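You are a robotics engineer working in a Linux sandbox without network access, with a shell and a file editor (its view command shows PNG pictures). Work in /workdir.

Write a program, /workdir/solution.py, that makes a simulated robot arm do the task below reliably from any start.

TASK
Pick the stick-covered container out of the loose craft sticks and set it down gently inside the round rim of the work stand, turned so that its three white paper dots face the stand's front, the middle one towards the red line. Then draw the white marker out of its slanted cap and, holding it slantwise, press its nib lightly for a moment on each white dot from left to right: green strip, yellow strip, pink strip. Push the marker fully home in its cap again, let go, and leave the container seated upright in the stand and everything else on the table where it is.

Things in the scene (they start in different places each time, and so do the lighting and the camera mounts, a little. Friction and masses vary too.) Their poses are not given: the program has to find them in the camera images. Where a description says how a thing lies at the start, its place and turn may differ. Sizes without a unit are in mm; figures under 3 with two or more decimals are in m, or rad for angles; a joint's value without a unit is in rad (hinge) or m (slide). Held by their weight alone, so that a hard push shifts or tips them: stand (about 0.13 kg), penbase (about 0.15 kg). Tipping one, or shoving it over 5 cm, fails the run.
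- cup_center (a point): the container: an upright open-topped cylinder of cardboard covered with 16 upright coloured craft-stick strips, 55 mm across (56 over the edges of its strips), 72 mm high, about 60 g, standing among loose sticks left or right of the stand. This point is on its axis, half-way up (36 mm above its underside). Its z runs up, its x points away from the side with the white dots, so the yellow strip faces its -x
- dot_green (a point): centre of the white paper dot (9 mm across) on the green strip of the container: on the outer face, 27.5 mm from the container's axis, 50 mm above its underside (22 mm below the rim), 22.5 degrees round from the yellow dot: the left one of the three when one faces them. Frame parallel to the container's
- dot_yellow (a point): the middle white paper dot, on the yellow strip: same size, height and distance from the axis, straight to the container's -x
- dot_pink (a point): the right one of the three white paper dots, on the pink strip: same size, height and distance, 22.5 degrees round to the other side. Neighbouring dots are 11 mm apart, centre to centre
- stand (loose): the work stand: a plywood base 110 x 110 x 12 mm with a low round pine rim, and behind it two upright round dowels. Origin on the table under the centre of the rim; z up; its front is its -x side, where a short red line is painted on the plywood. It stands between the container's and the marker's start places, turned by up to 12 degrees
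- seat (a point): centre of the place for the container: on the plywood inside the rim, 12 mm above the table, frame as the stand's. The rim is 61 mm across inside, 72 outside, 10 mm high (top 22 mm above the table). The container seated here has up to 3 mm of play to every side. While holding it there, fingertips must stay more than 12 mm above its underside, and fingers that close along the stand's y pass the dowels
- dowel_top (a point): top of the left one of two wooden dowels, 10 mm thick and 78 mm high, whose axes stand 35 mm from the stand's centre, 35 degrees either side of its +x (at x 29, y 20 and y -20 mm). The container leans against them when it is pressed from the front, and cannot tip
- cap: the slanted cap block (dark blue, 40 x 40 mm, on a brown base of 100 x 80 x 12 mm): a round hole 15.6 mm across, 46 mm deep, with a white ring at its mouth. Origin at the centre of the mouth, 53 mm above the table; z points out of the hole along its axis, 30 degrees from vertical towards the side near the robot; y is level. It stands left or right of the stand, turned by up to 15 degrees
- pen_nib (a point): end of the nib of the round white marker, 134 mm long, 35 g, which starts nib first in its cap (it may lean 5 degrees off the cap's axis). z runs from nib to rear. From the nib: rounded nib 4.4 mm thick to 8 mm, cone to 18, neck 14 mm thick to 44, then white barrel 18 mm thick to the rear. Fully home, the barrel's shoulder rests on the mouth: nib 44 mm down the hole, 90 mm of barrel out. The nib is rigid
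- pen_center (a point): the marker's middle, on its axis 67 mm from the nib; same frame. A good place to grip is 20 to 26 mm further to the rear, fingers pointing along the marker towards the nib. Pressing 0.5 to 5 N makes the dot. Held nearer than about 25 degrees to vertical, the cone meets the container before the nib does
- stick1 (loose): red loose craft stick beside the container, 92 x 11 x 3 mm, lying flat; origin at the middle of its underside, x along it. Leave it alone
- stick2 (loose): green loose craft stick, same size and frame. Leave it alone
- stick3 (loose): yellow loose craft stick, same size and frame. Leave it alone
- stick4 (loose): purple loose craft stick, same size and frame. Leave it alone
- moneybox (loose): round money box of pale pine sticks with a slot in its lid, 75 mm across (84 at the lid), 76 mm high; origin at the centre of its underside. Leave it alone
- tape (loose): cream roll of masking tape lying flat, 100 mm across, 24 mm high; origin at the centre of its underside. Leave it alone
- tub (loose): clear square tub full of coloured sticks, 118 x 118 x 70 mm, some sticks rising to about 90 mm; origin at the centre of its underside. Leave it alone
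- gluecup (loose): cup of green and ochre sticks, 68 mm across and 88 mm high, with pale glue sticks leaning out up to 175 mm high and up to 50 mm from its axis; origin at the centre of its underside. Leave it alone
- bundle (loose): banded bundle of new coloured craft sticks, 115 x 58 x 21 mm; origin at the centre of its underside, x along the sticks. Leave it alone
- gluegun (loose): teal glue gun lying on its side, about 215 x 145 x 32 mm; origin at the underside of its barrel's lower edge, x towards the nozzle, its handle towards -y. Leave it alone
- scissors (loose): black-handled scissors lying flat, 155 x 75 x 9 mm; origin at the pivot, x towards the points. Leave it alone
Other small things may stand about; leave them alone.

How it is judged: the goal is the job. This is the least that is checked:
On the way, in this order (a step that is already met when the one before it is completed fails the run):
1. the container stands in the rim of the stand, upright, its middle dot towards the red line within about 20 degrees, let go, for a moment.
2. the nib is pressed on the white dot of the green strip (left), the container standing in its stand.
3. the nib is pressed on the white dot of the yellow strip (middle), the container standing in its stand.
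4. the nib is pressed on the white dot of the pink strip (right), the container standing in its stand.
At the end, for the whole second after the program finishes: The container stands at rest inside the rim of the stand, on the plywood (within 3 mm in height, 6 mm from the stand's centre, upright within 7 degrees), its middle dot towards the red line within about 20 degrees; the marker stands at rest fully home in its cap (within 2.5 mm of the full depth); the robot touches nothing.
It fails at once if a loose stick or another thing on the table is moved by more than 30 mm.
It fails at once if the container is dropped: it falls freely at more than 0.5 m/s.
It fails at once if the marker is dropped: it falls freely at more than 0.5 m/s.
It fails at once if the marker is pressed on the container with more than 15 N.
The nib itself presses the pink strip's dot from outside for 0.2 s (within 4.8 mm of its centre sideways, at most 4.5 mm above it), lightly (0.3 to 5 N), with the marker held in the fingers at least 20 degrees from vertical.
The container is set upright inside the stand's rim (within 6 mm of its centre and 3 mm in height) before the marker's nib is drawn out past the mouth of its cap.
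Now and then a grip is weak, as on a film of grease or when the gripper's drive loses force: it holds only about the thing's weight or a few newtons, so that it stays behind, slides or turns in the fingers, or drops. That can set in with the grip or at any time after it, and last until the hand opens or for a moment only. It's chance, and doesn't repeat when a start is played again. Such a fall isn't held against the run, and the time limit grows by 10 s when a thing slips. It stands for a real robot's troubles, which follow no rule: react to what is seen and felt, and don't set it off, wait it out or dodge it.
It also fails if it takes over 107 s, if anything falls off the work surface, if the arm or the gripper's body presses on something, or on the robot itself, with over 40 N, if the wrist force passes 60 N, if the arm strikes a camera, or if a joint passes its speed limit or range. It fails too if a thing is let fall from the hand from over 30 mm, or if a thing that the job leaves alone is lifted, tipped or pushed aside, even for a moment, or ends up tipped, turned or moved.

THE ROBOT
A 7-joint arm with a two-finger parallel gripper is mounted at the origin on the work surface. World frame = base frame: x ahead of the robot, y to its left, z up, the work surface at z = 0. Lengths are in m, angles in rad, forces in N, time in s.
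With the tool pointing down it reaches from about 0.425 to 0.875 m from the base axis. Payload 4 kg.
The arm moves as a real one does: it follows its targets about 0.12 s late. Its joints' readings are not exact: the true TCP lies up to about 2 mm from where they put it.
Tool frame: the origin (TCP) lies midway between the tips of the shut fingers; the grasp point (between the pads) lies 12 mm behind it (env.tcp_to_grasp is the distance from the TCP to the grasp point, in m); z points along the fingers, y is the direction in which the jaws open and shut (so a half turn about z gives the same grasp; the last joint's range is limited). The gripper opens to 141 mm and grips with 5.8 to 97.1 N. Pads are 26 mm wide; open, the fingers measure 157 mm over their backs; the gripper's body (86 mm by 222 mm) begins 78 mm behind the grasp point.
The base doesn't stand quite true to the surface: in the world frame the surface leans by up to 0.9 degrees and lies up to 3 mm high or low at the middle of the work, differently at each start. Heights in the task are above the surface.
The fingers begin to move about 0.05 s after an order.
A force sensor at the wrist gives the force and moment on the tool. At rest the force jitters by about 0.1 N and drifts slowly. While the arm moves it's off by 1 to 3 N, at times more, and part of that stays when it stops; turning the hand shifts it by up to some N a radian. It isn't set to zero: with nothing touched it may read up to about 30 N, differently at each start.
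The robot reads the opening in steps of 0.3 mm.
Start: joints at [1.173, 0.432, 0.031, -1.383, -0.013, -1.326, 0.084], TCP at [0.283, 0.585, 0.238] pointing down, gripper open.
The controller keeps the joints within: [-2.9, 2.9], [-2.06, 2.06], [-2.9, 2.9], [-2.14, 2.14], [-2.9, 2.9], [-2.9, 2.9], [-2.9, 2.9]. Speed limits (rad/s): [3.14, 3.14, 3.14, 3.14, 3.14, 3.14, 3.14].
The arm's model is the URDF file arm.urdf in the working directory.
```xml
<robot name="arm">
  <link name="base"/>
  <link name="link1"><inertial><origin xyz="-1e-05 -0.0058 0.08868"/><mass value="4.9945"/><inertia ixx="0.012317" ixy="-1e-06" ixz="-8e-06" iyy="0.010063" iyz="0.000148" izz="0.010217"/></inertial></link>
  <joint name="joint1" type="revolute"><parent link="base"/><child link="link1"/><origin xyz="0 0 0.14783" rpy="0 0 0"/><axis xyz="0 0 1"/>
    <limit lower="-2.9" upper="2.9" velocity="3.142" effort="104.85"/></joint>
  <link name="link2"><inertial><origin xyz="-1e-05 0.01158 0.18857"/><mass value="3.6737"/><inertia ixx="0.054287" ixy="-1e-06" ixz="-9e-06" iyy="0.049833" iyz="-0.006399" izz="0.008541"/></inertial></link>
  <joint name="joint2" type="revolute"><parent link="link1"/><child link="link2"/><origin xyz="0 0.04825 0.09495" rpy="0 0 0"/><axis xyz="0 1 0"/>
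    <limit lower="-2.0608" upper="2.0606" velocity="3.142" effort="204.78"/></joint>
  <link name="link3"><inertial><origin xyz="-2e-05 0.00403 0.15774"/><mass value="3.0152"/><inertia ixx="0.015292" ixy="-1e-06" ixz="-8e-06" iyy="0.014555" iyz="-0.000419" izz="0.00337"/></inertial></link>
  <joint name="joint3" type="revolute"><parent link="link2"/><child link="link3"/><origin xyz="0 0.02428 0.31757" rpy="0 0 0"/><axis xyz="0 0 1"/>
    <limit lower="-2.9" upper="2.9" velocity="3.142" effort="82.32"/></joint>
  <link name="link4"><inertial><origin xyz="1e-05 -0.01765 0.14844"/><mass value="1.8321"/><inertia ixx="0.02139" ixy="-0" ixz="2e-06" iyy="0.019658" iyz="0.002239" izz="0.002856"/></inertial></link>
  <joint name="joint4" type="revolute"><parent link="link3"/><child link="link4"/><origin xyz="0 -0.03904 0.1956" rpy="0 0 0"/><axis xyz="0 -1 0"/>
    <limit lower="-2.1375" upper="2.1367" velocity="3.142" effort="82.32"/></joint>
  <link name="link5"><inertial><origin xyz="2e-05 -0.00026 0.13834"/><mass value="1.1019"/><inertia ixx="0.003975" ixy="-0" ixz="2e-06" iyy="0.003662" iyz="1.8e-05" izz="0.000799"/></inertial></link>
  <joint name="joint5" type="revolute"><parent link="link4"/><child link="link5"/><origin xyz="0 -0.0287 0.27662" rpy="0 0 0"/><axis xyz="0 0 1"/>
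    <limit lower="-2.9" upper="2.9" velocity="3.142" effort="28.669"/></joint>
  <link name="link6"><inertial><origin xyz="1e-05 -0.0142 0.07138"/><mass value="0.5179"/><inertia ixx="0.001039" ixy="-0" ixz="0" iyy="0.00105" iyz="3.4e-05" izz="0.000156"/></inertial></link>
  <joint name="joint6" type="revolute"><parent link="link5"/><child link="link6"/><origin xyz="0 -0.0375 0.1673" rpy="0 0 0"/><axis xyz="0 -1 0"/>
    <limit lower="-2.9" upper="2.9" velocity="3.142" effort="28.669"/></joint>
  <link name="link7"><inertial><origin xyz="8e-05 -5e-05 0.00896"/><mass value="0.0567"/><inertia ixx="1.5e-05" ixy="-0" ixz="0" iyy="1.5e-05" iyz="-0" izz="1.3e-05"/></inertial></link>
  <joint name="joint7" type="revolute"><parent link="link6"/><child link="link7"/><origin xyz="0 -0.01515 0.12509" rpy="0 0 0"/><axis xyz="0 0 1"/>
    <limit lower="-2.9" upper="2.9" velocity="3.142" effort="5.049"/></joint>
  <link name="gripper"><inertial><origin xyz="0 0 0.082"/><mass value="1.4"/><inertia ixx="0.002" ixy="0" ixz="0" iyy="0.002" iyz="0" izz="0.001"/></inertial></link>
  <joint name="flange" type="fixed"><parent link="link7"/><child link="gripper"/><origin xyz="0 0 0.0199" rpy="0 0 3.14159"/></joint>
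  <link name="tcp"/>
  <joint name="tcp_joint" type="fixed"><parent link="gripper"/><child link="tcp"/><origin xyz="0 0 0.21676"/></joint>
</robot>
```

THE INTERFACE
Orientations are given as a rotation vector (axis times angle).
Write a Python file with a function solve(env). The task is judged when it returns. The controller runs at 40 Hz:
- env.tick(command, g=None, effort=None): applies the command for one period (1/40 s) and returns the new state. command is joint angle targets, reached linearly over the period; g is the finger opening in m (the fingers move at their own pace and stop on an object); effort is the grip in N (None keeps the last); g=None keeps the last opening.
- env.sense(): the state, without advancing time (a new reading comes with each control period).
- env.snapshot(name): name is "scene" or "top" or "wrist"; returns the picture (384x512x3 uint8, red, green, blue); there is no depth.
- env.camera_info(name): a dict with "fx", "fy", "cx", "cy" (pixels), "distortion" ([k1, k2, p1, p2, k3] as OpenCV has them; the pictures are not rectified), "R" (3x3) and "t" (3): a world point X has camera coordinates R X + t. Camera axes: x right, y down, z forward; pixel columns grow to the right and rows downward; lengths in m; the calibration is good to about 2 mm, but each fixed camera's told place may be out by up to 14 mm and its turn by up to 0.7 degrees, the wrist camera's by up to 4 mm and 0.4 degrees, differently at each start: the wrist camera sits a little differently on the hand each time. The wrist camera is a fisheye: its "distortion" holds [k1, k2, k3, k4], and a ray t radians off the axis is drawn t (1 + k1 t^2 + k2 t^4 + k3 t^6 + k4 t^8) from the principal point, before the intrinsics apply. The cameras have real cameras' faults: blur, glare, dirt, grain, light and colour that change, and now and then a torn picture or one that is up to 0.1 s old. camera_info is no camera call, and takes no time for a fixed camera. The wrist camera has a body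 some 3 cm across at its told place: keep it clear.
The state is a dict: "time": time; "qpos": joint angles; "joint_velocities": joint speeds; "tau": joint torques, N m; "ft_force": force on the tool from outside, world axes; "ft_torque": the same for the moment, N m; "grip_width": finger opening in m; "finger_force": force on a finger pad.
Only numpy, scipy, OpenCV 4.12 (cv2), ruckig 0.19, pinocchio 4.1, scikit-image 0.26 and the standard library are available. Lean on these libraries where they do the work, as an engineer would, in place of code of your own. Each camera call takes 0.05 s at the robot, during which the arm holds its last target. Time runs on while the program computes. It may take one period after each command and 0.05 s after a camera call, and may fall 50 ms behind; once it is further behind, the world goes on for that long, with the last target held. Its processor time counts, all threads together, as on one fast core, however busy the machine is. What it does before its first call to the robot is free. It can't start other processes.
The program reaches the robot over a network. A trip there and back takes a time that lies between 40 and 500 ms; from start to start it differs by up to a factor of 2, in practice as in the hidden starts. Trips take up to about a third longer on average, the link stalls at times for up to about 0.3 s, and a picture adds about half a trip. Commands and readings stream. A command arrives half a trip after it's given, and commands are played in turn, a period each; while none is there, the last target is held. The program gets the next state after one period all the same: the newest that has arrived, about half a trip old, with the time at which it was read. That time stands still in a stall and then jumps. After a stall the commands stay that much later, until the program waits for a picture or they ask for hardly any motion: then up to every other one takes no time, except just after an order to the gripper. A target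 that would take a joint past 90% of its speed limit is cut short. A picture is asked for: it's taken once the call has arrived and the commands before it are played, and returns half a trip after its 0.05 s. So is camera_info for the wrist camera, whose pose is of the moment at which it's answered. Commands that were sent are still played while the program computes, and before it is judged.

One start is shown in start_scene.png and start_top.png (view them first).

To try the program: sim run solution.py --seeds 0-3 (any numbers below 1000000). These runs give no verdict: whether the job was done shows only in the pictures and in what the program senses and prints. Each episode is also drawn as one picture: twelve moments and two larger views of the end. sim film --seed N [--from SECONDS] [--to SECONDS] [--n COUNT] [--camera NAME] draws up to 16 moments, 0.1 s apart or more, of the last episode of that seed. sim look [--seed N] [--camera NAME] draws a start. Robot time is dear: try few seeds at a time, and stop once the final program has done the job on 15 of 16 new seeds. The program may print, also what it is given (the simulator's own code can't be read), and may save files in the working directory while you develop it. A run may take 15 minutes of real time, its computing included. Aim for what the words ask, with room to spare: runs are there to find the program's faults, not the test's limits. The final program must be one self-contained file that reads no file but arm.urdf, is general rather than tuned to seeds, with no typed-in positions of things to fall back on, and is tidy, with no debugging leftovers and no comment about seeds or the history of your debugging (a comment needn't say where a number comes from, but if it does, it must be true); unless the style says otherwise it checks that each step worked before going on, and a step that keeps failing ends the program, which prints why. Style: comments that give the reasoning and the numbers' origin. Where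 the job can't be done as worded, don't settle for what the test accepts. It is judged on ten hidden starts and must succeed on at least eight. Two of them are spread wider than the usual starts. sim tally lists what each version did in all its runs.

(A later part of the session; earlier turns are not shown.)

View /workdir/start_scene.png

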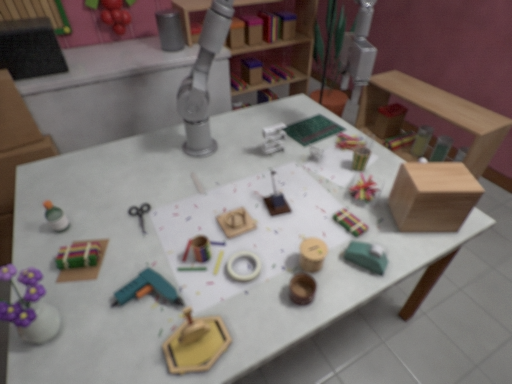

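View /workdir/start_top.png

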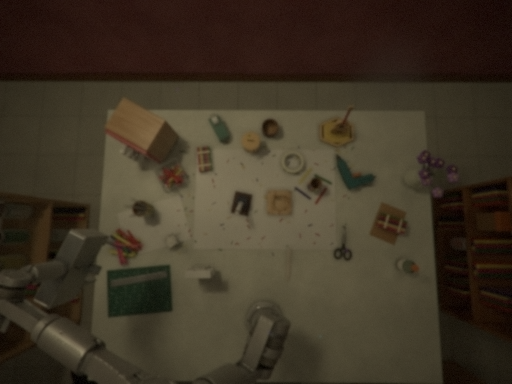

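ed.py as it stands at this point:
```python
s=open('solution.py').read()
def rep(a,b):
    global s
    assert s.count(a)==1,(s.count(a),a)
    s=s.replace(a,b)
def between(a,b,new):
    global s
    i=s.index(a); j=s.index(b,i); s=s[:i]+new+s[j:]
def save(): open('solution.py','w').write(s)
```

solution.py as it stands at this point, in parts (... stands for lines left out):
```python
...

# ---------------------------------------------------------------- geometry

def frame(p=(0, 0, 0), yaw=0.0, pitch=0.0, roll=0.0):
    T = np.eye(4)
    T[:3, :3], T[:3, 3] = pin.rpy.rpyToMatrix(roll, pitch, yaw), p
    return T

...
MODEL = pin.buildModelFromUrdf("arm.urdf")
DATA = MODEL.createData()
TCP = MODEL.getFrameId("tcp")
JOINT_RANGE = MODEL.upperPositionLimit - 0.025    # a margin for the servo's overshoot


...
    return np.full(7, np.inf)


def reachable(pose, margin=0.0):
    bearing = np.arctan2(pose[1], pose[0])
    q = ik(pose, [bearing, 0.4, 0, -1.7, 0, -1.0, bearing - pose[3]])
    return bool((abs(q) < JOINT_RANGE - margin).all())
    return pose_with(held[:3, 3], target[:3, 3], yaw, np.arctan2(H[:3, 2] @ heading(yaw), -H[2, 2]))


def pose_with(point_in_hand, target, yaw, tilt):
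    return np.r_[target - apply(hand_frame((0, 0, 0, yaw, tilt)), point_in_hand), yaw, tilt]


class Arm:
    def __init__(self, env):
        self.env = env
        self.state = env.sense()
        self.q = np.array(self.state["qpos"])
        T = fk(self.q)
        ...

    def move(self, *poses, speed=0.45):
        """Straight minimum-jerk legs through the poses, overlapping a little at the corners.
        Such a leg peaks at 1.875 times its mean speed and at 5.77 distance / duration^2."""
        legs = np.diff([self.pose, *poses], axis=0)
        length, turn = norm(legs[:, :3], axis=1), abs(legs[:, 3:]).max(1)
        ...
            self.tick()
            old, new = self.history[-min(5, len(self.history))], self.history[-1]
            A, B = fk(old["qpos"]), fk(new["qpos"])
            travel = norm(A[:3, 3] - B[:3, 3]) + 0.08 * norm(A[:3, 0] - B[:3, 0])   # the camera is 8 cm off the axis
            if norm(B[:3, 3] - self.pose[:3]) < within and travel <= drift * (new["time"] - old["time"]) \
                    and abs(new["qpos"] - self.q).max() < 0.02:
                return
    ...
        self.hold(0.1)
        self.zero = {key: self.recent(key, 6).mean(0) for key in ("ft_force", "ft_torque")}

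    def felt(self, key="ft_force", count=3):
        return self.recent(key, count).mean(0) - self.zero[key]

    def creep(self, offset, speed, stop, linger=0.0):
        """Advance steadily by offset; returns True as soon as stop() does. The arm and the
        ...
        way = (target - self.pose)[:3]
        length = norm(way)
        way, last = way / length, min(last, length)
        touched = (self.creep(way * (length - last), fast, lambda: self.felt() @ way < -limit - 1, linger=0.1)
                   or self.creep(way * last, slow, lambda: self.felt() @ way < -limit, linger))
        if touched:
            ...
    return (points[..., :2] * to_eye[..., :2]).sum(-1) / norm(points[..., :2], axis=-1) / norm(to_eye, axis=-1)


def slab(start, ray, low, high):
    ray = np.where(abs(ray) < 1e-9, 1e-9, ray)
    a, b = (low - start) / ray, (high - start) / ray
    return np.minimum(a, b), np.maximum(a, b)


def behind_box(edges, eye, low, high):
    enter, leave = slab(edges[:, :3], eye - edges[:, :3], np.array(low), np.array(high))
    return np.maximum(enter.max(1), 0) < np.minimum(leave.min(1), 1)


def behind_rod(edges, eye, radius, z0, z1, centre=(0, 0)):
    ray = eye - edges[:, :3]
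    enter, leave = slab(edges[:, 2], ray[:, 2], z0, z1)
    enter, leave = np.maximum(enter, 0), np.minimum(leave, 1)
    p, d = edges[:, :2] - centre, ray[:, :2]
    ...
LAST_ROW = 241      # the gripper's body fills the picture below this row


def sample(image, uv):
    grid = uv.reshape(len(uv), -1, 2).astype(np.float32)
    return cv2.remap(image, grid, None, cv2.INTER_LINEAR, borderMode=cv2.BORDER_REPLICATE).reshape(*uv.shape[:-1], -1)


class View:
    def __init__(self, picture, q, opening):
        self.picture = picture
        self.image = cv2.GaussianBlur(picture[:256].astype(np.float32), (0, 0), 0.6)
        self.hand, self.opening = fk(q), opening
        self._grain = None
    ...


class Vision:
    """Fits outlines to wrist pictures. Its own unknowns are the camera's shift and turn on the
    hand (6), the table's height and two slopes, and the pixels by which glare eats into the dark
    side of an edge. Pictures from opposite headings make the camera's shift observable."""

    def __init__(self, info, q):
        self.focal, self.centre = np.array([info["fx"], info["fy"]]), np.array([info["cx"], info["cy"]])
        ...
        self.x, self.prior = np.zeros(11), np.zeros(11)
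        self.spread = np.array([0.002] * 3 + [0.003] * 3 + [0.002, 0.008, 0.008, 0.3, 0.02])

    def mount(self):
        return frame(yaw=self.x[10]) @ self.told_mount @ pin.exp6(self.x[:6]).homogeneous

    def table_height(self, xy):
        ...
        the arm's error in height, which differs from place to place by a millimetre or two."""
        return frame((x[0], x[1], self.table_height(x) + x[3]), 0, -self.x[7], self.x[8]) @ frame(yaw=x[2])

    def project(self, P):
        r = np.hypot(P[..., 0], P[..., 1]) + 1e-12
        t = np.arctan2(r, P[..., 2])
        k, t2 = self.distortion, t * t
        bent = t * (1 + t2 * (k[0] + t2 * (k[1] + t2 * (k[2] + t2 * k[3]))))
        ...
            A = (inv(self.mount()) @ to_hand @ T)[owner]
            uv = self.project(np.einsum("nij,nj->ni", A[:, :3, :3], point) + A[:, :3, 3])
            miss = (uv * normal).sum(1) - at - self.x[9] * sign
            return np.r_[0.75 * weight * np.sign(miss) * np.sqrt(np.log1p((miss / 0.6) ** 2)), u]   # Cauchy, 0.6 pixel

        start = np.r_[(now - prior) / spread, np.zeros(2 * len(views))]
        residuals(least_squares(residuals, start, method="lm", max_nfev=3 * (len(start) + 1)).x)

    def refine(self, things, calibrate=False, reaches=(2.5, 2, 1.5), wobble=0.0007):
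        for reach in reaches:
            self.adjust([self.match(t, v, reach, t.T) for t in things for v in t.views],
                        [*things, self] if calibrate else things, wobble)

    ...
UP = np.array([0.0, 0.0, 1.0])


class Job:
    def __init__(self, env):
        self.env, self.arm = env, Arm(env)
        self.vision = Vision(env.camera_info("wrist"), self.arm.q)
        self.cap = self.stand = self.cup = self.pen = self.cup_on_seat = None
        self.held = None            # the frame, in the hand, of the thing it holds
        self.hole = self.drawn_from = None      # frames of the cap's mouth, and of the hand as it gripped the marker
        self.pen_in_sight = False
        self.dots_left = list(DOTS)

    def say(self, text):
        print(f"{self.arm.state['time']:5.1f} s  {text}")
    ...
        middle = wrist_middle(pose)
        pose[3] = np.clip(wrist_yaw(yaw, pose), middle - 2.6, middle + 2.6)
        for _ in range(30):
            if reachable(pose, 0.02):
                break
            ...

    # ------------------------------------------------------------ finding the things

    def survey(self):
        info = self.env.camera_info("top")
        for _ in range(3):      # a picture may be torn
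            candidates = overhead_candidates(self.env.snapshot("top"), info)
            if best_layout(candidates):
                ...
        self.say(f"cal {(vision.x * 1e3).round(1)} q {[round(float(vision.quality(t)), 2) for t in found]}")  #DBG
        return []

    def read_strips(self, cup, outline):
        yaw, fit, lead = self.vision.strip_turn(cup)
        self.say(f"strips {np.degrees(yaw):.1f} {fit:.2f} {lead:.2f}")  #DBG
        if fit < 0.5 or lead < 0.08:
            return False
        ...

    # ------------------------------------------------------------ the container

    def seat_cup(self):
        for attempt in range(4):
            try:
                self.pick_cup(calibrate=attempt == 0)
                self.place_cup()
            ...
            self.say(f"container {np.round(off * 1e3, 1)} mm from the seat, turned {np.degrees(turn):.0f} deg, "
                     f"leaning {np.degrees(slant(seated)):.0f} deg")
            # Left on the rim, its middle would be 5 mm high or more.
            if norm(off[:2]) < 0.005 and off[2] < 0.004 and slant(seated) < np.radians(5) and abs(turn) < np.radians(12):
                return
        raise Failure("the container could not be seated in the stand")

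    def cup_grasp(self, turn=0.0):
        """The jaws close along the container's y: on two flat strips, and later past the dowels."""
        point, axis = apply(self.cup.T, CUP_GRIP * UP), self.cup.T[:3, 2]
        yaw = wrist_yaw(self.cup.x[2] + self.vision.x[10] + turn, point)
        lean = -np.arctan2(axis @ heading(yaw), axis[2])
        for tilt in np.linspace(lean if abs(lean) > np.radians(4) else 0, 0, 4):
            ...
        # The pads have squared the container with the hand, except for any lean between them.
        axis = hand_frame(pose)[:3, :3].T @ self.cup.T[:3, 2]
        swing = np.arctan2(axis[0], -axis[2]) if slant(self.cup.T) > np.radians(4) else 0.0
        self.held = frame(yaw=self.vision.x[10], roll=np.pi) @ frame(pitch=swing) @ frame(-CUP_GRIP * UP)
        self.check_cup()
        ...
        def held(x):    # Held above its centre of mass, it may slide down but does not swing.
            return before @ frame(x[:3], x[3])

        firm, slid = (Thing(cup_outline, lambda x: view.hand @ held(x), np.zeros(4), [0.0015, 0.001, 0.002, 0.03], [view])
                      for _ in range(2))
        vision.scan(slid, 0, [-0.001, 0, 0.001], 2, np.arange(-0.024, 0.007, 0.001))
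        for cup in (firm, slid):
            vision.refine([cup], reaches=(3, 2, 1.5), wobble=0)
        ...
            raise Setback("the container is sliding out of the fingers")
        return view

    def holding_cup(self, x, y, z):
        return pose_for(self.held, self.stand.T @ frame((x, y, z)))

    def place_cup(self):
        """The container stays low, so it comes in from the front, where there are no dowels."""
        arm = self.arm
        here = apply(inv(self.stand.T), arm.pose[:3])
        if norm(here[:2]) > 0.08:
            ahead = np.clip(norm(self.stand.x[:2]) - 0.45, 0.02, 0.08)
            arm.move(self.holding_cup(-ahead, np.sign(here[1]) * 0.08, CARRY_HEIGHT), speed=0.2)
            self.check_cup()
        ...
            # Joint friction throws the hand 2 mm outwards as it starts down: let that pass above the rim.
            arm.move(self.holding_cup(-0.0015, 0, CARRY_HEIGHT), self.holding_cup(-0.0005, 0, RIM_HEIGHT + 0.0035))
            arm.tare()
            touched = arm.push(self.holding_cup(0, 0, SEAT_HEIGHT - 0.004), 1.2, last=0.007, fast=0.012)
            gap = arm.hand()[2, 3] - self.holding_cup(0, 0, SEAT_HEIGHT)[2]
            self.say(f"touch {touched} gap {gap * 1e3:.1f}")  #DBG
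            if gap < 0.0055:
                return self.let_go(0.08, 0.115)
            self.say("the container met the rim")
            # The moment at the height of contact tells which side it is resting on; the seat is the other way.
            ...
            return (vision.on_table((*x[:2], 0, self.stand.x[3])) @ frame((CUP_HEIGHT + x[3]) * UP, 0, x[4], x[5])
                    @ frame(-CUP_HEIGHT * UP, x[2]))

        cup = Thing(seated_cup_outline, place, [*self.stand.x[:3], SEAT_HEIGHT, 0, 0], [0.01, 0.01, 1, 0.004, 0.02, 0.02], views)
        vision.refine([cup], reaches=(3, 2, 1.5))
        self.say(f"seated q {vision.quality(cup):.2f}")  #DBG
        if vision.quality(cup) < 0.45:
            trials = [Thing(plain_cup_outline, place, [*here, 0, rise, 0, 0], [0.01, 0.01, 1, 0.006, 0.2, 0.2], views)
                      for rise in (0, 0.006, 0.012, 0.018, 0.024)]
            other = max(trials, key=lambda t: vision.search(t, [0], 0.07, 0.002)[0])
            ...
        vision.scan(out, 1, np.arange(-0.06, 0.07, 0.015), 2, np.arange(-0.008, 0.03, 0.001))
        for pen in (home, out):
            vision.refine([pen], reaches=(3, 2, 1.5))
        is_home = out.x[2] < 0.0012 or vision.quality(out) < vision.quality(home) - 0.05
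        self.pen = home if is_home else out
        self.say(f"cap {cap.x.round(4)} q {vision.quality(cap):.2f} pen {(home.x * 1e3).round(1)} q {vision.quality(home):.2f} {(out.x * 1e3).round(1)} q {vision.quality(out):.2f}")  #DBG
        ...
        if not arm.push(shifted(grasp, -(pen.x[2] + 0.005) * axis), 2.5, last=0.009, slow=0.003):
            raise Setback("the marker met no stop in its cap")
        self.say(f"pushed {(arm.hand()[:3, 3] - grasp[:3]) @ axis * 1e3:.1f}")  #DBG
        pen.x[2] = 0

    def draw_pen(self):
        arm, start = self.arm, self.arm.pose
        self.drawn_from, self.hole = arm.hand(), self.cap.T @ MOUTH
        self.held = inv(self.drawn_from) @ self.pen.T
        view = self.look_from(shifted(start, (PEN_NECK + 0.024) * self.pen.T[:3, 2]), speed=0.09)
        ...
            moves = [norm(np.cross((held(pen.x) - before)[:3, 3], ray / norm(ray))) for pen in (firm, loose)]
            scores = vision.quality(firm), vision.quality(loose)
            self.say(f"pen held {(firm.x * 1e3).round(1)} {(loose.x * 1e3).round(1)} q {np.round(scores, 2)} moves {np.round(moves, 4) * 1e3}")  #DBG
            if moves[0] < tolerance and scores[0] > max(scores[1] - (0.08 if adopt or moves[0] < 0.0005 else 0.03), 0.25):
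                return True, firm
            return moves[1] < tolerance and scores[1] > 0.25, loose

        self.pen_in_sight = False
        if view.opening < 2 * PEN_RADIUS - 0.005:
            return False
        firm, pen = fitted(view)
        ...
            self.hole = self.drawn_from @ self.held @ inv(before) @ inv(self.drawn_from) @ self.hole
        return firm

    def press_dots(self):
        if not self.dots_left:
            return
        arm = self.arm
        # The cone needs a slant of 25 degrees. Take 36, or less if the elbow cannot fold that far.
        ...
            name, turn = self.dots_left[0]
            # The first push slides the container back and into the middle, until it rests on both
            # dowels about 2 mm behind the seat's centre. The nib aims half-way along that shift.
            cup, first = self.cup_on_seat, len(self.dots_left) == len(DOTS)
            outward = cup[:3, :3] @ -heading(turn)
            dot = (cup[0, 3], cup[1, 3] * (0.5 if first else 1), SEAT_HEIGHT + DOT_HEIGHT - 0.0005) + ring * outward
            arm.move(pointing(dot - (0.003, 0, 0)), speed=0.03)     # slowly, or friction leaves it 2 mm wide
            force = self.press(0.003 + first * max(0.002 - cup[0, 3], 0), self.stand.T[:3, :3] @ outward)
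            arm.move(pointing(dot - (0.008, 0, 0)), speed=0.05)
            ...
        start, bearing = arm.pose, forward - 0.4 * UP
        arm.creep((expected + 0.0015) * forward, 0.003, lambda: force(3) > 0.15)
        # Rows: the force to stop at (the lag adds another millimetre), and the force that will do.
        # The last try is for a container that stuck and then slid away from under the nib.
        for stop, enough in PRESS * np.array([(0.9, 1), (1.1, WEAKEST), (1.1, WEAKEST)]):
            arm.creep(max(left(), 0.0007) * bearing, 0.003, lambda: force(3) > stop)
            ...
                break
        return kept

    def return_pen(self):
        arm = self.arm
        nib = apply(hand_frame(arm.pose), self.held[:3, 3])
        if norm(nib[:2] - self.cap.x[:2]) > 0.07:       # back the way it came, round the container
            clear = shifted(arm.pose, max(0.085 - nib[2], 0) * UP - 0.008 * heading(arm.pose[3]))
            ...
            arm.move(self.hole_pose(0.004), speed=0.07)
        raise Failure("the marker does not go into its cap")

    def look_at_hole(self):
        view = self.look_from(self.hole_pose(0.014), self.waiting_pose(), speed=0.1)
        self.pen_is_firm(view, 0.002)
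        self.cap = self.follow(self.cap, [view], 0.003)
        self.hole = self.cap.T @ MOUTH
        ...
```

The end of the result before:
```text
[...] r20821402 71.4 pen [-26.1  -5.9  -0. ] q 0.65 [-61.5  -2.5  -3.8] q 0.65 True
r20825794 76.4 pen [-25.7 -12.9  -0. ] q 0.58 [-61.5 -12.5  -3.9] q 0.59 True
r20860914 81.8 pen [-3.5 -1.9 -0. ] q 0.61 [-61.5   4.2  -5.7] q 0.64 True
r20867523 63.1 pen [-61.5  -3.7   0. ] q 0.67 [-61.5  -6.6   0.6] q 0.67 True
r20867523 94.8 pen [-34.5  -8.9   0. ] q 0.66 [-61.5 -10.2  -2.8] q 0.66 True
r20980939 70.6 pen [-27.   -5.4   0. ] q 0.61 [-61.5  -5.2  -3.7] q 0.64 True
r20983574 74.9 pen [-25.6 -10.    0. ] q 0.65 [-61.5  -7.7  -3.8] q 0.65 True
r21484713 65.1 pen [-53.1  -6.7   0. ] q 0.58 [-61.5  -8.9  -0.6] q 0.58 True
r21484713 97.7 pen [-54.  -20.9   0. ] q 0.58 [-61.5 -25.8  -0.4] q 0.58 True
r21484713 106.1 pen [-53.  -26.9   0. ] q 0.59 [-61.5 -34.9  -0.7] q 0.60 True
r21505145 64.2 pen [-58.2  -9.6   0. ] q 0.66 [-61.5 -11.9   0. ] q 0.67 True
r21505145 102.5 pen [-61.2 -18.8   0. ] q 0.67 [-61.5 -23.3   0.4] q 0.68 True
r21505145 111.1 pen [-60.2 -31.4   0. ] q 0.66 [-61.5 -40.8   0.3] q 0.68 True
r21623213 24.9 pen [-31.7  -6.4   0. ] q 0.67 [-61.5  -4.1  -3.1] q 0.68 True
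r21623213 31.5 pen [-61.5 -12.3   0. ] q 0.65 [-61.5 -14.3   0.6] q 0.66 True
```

```bash
cd /workdir && cat > e3.py <<'E'
from ed import *
import ed
rep("is_home = out.x[2] < 0.0012 or","is_home = out.x[2] < self.depth_doubt or")
rep("        self.pen_in_sight = False\n        self.dots_left","""        self.pen_in_sight = False
        self.depth_doubt = 0.0012   # how far a picture may misjudge the marker's depth in its cap
        self.dots_left""")
rep("        pen.x[2] = 0\n","        pen.x[2], self.depth_doubt = 0, 0.003       # the stop that was felt outweighs the pictures\n")
rep("# The last try is for a container that stuck and then slid away from under the nib.",
    "# The last try is for a force that has collapsed, as when the container jerks away from the nib.")
rep('''JOINT_RANGE = MODEL.upperPositionLimit - 0.025    # a margin for the servo's overshoot''',
    '''JOINT_RANGE = MODEL.upperPositionLimit - 0.025    # a margin for the servo's overshoot''')
rep('''def frame(p=(0, 0, 0), yaw=0.0, pitch=0.0, roll=0.0):
''','''def frame(p=(0, 0, 0), yaw=0.0, pitch=0.0, roll=0.0):
    """A 4 x 4 transform."""
''')
rep('''def reachable(pose, margin=0.0):
''','''def reachable(pose, margin):
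    """Whether the elbow-up posture, in which the arm starts, reaches the pose inside the joints' ranges."""
''')
rep('''def pose_with(point_in_hand, target, yaw, tilt):
''','''def pose_with(point_in_hand, target, yaw, tilt):
    """The pose of that yaw and tilt which brings a point of the hand's frame to the target."""
''')
rep('''class Arm:
''','''class Arm:
    """Motion and touch. pose and q are what was last ordered; state is what was last read."""

''')
rep('''        Such a leg peaks at 1.875 times its mean speed and at 5.77 distance / duration^2."""''',
'''        Such a leg peaks at 1.875 times its mean speed and at 5.77 distance / duration^2; the limits
        chosen are 1 m/s^2, 2 rad/s, 7 rad/s^2 and three quarters of the joints' top speed."""''')
rep('''            travel = norm(A[:3, 3] - B[:3, 3]) + 0.08 * norm(A[:3, 0] - B[:3, 0])   # the camera is 8 cm off the axis
''','''            # A turn counts as it moves the camera, 8 cm off the axis.
            travel = norm(A[:3, 3] - B[:3, 3]) + 0.08 * norm(A[:3, 0] - B[:3, 0])
''')
rep('''    def felt(self, key="ft_force", count=3):
''','''    def felt(self, key="ft_force", count=3):
        """The change since tare(), averaged over the last few readings."""
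''')
rep('''        touched = (self.creep(way * (length - last), fast''','''        # The sensor is less true at speed, so the fast stretch allows one newton more.
        touched = (self.creep(way * (length - last), fast''')
rep('''def slab(start, ray, low, high):
''','''def slab(start, ray, low, high):
    """Where along rays they enter and leave the space between low and high."""
''')
rep('''def behind_box(edges, eye, low, high):
''','''def behind_box(edges, eye, low, high):
    """Which points a box hides from the eye."""
''')
rep('''def behind_rod(edges, eye, radius, z0, z1, centre=(0, 0)):
''','''def behind_rod(edges, eye, radius, z0, z1, centre=(0, 0)):
    """Which points a rod along z hides. Callers pad it, since edges near its own would be confused with them."""
''')
rep('''def sample(image, uv):
''','''def sample(image, uv):
    """The picture's values at fractional pixel positions."""
''')
rep('''class View:
''','''class View:
    """A wrist picture, with the hand's frame and opening when it was taken."""

''')
rep('''    """Fits outlines to wrist pictures. Its own unknowns are the camera's shift and turn on the
    hand (6), the table's height and two slopes, and the pixels by which glare eats into the dark
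    side of an edge. Pictures from opposite headings make the camera's shift observable."""
''','''    """Fits outlines to wrist pictures. Its own unknowns x are the camera's shift and turn on the
    hand (0 to 5), the table's height and two slopes (6 to 8), the pixels by which glare eats into
    the dark side of an edge (9), and the hand's twist against the joint readings (10; about a degree,
    measured). The spreads of the first nine are about half the errors that the task allows.
    Pictures from opposite headings make the camera's shift observable."""
''')
rep('''    def mount(self):
''','''    @property
    def twist(self):
        return self.x[10]

    def mount(self):
        """The camera's frame in the hand's."""
''')
rep("frame(yaw=self.x[10]) @","frame(yaw=self.twist) @")
ed.s=ed.s.replace("self.vision.x[10]","self.vision.twist")
rep('''    def project(self, P):
''','''    def project(self, P):
        """Pixels of camera-frame points, by the task's fisheye formula."""
''')
rep('''    def refine(self, things, calibrate=False, reaches=(2.5, 2, 1.5), wobble=0.0007):
''','''    def refine(self, things, calibrate=False, reaches=(2.5, 2, 1.5), wobble=0.0007):
        """Match and adjust in turn, looking less far for edges each time."""
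''')
rep('''            return np.r_[0.75 * weight * np.sign(miss) * np.sqrt(np.log1p((miss / 0.6) ** 2)), u]   # Cauchy, 0.6 pixel
''','''            robust = np.sign(miss) * np.sqrt(np.log1p((miss / 0.6) ** 2))      # Cauchy's loss, 0.6 pixel wide
            return np.r_[0.75 * weight * robust, u]
''')
rep('''class Job:
''','''class Job:
    """The steps of the task. Their thresholds on a fit's quality or correlation lie between what
    true and false fits scored in recorded pictures."""

''')
rep('''    def survey(self):
''','''    def survey(self):
        """Take the top camera's best guess, and the next best for whatever the wrist camera rejects."""
''')
rep('''    def read_strips(self, cup, outline):
''','''    def read_strips(self, cup, outline):
        """Set the container's yaw from its colours; returns whether they leave no doubt about it."""
''')
rep('''    def seat_cup(self):
''','''    def seat_cup(self):
        """Pick and place, from wherever the container is found, until it is seen to be seated."""
''')
rep('''            if norm(off[:2]) < 0.005 and off[2] < 0.004 and slant(seated) < np.radians(5) and abs(turn) < np.radians(12):
''','''            inside = norm(off[:2]) < 0.005 and off[2] < 0.004
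            if inside and slant(seated) < np.radians(5) and abs(turn) < np.radians(12):
''')
rep('''        firm, slid = (Thing(cup_outline, lambda x: view.hand @ held(x), np.zeros(4), [0.0015, 0.001, 0.002, 0.03], [view])
                      for _ in range(2))
''','''        spread = [0.0015, 0.001, 0.002, 0.03]
        firm, slid = (Thing(cup_outline, lambda x: view.hand @ held(x), np.zeros(4), spread, [view]) for _ in range(2))
''')
rep('''    def holding_cup(self, x, y, z):
''','''    def holding_cup(self, x, y, z):
        """The pose that holds the container's underside at a point of the stand's frame, dots to the front."""
''')
rep('''            ahead = np.clip(norm''','''            # 8 cm in front of the stand, or less where that is too near the arm's base.
            ahead = np.clip(norm''')
rep('''            touched = arm.push(self.holding_cup(0, 0, SEAT_HEIGHT - 0.004), 1.2, last=0.007, fast=0.012)
''','''            # 1.2 N is twice the container's weight, and well clear of the sensor's jitter.
            arm.push(self.holding_cup(0, 0, SEAT_HEIGHT - 0.004), 1.2, last=0.007, fast=0.012)
''')
rep('f"touch {touched} gap','f"gap')
rep("            if gap < 0.0055:\n","            if gap < 0.0055:        # the rim would stop it 10 mm up\n")
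rep('''        cup = Thing(seated_cup_outline, place, [*self.stand.x[:3], SEAT_HEIGHT, 0, 0], [0.01, 0.01, 1, 0.004, 0.02, 0.02], views)
''','''        cup = Thing(seated_cup_outline, place, [*self.stand.x[:3], SEAT_HEIGHT, 0, 0],
                    [0.01, 0.01, 1, 0.004, 0.02, 0.02], views)
''')
rep("        if vision.quality(cup) < 0.45:\n","        if vision.quality(cup) < 0.45:      # not in the seat, perhaps: search every place, height and lean\n")
rep('''    def draw_pen(self):
''','''    def draw_pen(self):
        """Pull along the marker's own axis until the nib is 24 mm clear, and check that it came."""
''')
rep('''            if moves[0] < tolerance and scores[0] > max(scores[1] - (0.08 if adopt or moves[0] < 0.0005 else 0.03), 0.25):
''','''            # The loose fit has more freedom, so it must win by a margin.
            margin = 0.08 if adopt or moves[0] < 0.0005 else 0.03
            if moves[0] < tolerance and scores[0] > max(scores[1] - margin, 0.25):
''')
rep('''    def press_dots(self):
        if not self.dots_left:
            return
''','''    def press_dots(self):
        """Press the dots that are left, checking the grip, the marker and the container for each."""
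''')
rep('''            dot = (cup[0, 3], cup[1, 3] * (0.5 if first else 1), SEAT_HEIGHT + DOT_HEIGHT - 0.0005) + ring * outward
''','''            # It aims 0.5 mm low, as test touches on the plywood found it about 1 mm above its estimate.
            dot = (cup[0, 3], cup[1, 3] * (0.5 if first else 1), SEAT_HEIGHT + DOT_HEIGHT - 0.0005) + ring * outward
''')
rep('''            cup, first = self.cup_on_seat, len(self.dots_left) == len(DOTS)
            outward = cup[:3, :3] @ -heading(turn)
            # It aims 0.5 mm low, as test touches on the plywood found it about 1 mm above its estimate.
''','''            # It also aims 0.5 mm low: test touches on the plywood found it about 1 mm above its estimate.
            cup, first = self.cup_on_seat, len(self.dots_left) == len(DOTS)
            outward = cup[:3, :3] @ -heading(turn)
''')
rep('''    def return_pen(self):
''','''    def return_pen(self):
        """Carry the marker back, see how it lies in the fingers now, and cap it."""
''')
rep('''    def look_at_hole(self):
''','''    def look_at_hole(self):
        """Back off, measure marker and cap anew, and come back."""
''')
save()
E
python3 e3.py; awk 'length>120 && !/#DBG/{print FILENAME":"FNR": "length}' solution.py; python3 -m pyflakes solution.py 2>&1 | head; grep -n "reachable(" solution.py; cat > hook.py <<'E'

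_w = Arm.grip_is_weak
_n = dict(weak=0)
def weak(self):
    _n['weak'] += 1
    return _w(self) or _n['weak'] in (4,)
Arm.grip_is_weak = weak
_hp = Job.hole_pose; _ip = Job.insert_pen
def insert_pen(self):
    if self.dots_left: self.hole_pose = (lambda out: _hp(self, max(out, -PEN_NECK + 0.005)))
    _ip(self)
    self.__dict__.pop('hole_pose', 0)
Job.insert_pen = insert_pen
E
cat solution.py hook.py wrap.py > dev.py; sim run dev.py --seeds 19,20 2>&1 | tee -a runs.log
```

```text
93:def reachable(pose, margin):
827:            if reachable(pose, 0.02):
968:            if reachable(np.r_[point, yaw, tilt], 0.02):
1251:            if reachable(pointing((-0.05, 0, 0.06)), 0.02):
seed 19: ran (92.44 s, 3.7 s of it while the program computed)
  peaks (forces smoothed over 0.04 s; joint_speed as a share of its limit): {'wrist_N': 8.53, 'joint_speed': 0.71}
  printed:
     13.6 s  cap 0.62 views 3
     13.6 s  stand 0.51 views 4
     13.6 s  cup 0.70 views 3
     13.6 s  strips 20.7 0.89 0.28
     13.6 s  found cap at [0.513 0.134] turned -8 deg, stand at [ 0.47  -0.033] turned 4 deg, cup at [ 0.58  -0.304] turned 20 deg
     13.6 s  cal [  0.4  -0.7  -0.8  -2.    3.9   0.4  -0.6  10.7   7.6 -58.8 -23.1] q [0.64, 0.55, 0.72]
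     20.2 s  held [-0.7  0.5  0.7 -0.8] q 0.44 0.44
     21.1 s  held [-0.   0.   0.   1.6] q 0.47 0.47
     23.6 s  held [0.3 0.1 0.2 2.6] q 0.48 0.48
     25.6 s  held [-0.1 -0.   0.3  3.3] q 0.52 0.52
     25.6 s  stand moved [ 0.6 -0.2  2.1 -0.2] q 0.59
     28.7 s  gap 0.7
     33.4 s  seated q 0.65
     33.4 s  strips 3.8 0.93 0.52
     33.4 s  container [0.7 0.8 0.7] mm from the seat, turned -0 deg, leaning 0 deg
     36.9 s  cap [ 5.129e-01  1.345e-01 -1.473e-01  1.000e-04] q 0.65 pen [-20.3   8.3  -0. ] q 0.63 [-61.2  -0.1  -4.4] q 0.61
     42.2 s  hole 17 ring 212 227
     44.9 s  pen held [ 0.1  0.1 -1.  -0.3] [-0.   0.1 -1.1 -3. ] q [0.62 0.62] moves [0.9 1. ]
     44.9 s  stand [ 0.3 -0.  -0.5 -0.2] q 0.58 tops [0.9 1.3] -0.6 fit 0.84
     48.2 s  press 0.54 at [ 3.3 -0.  -0.3] of 4.1
     49.4 s  pen held [-0.   0.  -0.  -0.1] [-0.  -0.  -0.1  2.3] q [0.58 0.58] moves [0.  0.1]
     49.4 s  pressed the green dot with 0.54 N
     49.4 s  the grip on the marker has gone weak
     52.1 s  pen held [ 0.  -0.   0.  -0.3] [-0.  -0.   0.  -3.1] q [0.67 0.68] moves [0.  0.1]
     58.3 s  home False short 5.1 [-0.1  0.1  0.1] -0.03
     61.5 s  cap [ 5.126e-01  1.348e-01 -1.471e-01 -1.000e-04] q 0.65 pen [-46.9  -1.7   0. ] q 0.66 [-61.5  -1.3  -1.3] q 0.65
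     67.0 s  hole 20 ring 199 223
     69.8 s  pen held [-0.   1.6 -0.8  0.1] [-0.   1.6 -0.8  3.1] q [0.63 0.62] moves [1.7 1.7]
     69.8 s  stand [ 0.3  1.  -0.6 -0.1] q 0.60 tops [1.3 1. ] -0.7 fit 0.87
     73.3 s  press 0.55 at [ 3.7 -0.1 -0.1] of 3.0
     74.5 s  pen held [-0.   0.2 -0.  -0.2] [-0.   0.2  0.  -2. ] q [0.6  0.61] moves [0.2 0.2]
     74.5 s  pressed the yellow dot with 0.55 N
     74.5 s  stand [ 0.9 -0.1 -0.8 -0.1] q 0.60 tops [0.7 0.7] -0.5 fit 0.85
     78.1 s  press 0.58 at [ 4.4 -0.3 -0.1] of 3.0
     79.3 s  pen held [-0.   0.2 -0.   0.1] [ -0.    0.3   0.2 -28.8] q [0.59 0.59] moves [0.2 1.3]
     79.3 s  pressed the pink dot with 0.58 N
     82.0 s  pen held [-0.1  0.1 -0.   0.4] [-0.   0.1 -0.1  4.2] q [0.69 0.68] moves [0.1 0.2]
     87.6 s  home False short 0.1 [-0.9 -0.5  2.8] -0.37
     90.9 s  cap [ 5.128e-01  1.370e-01 -1.801e-01 -3.000e-04] q 0.64 pen [-46.4 -20.    0. ] q 0.66 [-61.5 -21.1  -1.5] q 0.65
     90.9 s  the marker is home
     90.9 s  done
    data/r21903244.pk
seed 20: ran (93.02 s, 2.33 s of it while the program computed)
  peaks (forces smoothed over 0.04 s; joint_speed as a share of its limit): {'wrist_N': 10.35, 'joint_speed': 0.71}
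  printed:
     13.6 s  cap 0.59 views 3
     13.6 s  stand 0.52 views 3
     13.6 s  cup 0.64 views 2
     13.6 s  strips -153.1 0.87 0.42
     13.6 s  found cap at [ 0.468 -0.274] turned -6 deg, stand at [ 0.51  -0.068] turned 1 deg, cup at [0.576 0.257] turned -154 deg
     13.6 s  cal [-9.000e-01 -7.000e-01  7.000e-01  2.000e-01  1.500e+00  1.000e-01
      8.000e-01  1.100e+01  2.300e+00 -1.311e+02 -1.930e+01] q [0.63, 0.56, 0.65]
     25.6 s  held [-0.5  0.  -0.6 -8.9] q 0.59 0.60
     26.4 s  held [-0.3 -0.1 -0.8 -1. ] q 0.57 0.58
     29.4 s  held [-0.1 -0.4  0.5  1.5] q 0.64 0.64
     31.6 s  held [ 0.2 -0.   0.4  8.6] q 0.61 0.61
     31.6 s  stand moved [ 0.4 -0.1 -8.   0.2] q 0.55
     35.3 s  gap -0.0
     39.8 s  seated q 0.66
     39.8 s  strips 0.5 0.93 0.42
     39.8 s  container [-1.8  2.3 -0.1] mm from the seat, turned -0 deg, leaning 0 deg
     43.0 s  cap [ 0.4685 -0.2746 -0.1137  0.0011] q 0.64 pen [-27.    1.3  -0. ] q 0.44 [-61.2  14.8  -3.8] q 0.43
     47.5 s  hole 2 ring 185 222
     49.8 s  pen held [-0.1 -0.7  0.3  0.4] [ 0.  -0.7  0.2  8.5] q [0.63 0.63] moves [0.8 0.9]
     49.8 s  the grip on the marker has gone weak
     52.2 s  pen held [-0.2  0.  -0.1  1.2] [-0.   0.  -0.2 13.6] q [0.66 0.65] moves [0.1 0.6]
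     58.3 s  home False short 5.0 [ 0.1 -0.2  0.1] 0.00
     61.1 s  cap [ 0.4676 -0.2745 -0.1113  0.0011] q 0.69 pen [-56.5  -1.1   0. ] q 0.63 [-61.6  -0.9  -0.2] q 0.62
     65.6 s  hole 4 ring 142 205
     67.9 s  pen held [-0.  -0.4  0.1  0.4] [ 0.  -0.4  0.1  7.8] q [0.62 0.62] moves [0.5 0.6]
     67.9 s  stand [-0.3 -1.7 -4.7 -0.2] q 0.54 tops [-0.   2.5] -0.9 fit 0.73
     71.1 s  press 0.72 at [ 2.9 -0.  -0.4] of 5.0
     72.1 s  pen held [-0.1  0.1 -0.   0.9] [-0.   0.  -0.1 10.3] q [0.62 0.61] moves [0.1 0.5]
     72.1 s  pressed the green dot with 0.72 N
     72.1 s  stand [ 0.1  1.1  2.5 -0.2] q 0.48 tops [1.3 2.8] -0.7 fit 0.69
     75.0 s  press 0.67 at [ 2.8 -0.  -0.1] of 3.0
     76.2 s  pen held [-0.1  0.1 -0.   0.5] [-0.   0.1 -0.1  7.5] q [0.59 0.59] moves [0.1 0.4]
     76.2 s  pressed the yellow dot with 0.67 N
     76.2 s  stand [ 1.5  0.5 -0.6 -0.1] q 0.52 tops [1.2 2.3] -0.7 fit 0.72
     79.4 s  press 0.72 at [ 3.2 -0.3 -0.1] of 3.0
     80.5 s  pen held [-0.1  0.1 -0.   0.7] [-0.   0.  -0.1  9.4] q [0.62 0.62] moves [0.1 0.4]
     80.5 s  pressed the pink dot with 0.72 N
     83.0 s  pen held [-0.2  0.1 -0.1  1.3] [-0.   0.  -0.2 13.7] q [0.65 0.64] moves [0.1 0.6]
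     88.5 s  home False short 0.2 [-1.2  0.1  3.3] -0.06
     91.5 s  cap [ 0.4667 -0.274  -0.1113  0.0012] q 0.68 pen [-20.   -0.7  -0. ] q 0.63 [-61.5   1.4  -4.1] q 0.63
     91.5 s  the marker is home
     91.5 s  done
    data/r21898110.pk
seed 19 drawn, picture: /workdir/pics/film_39_19.png
seed 20 drawn, picture: /workdir/pics/film_39_20.png
2 run
```

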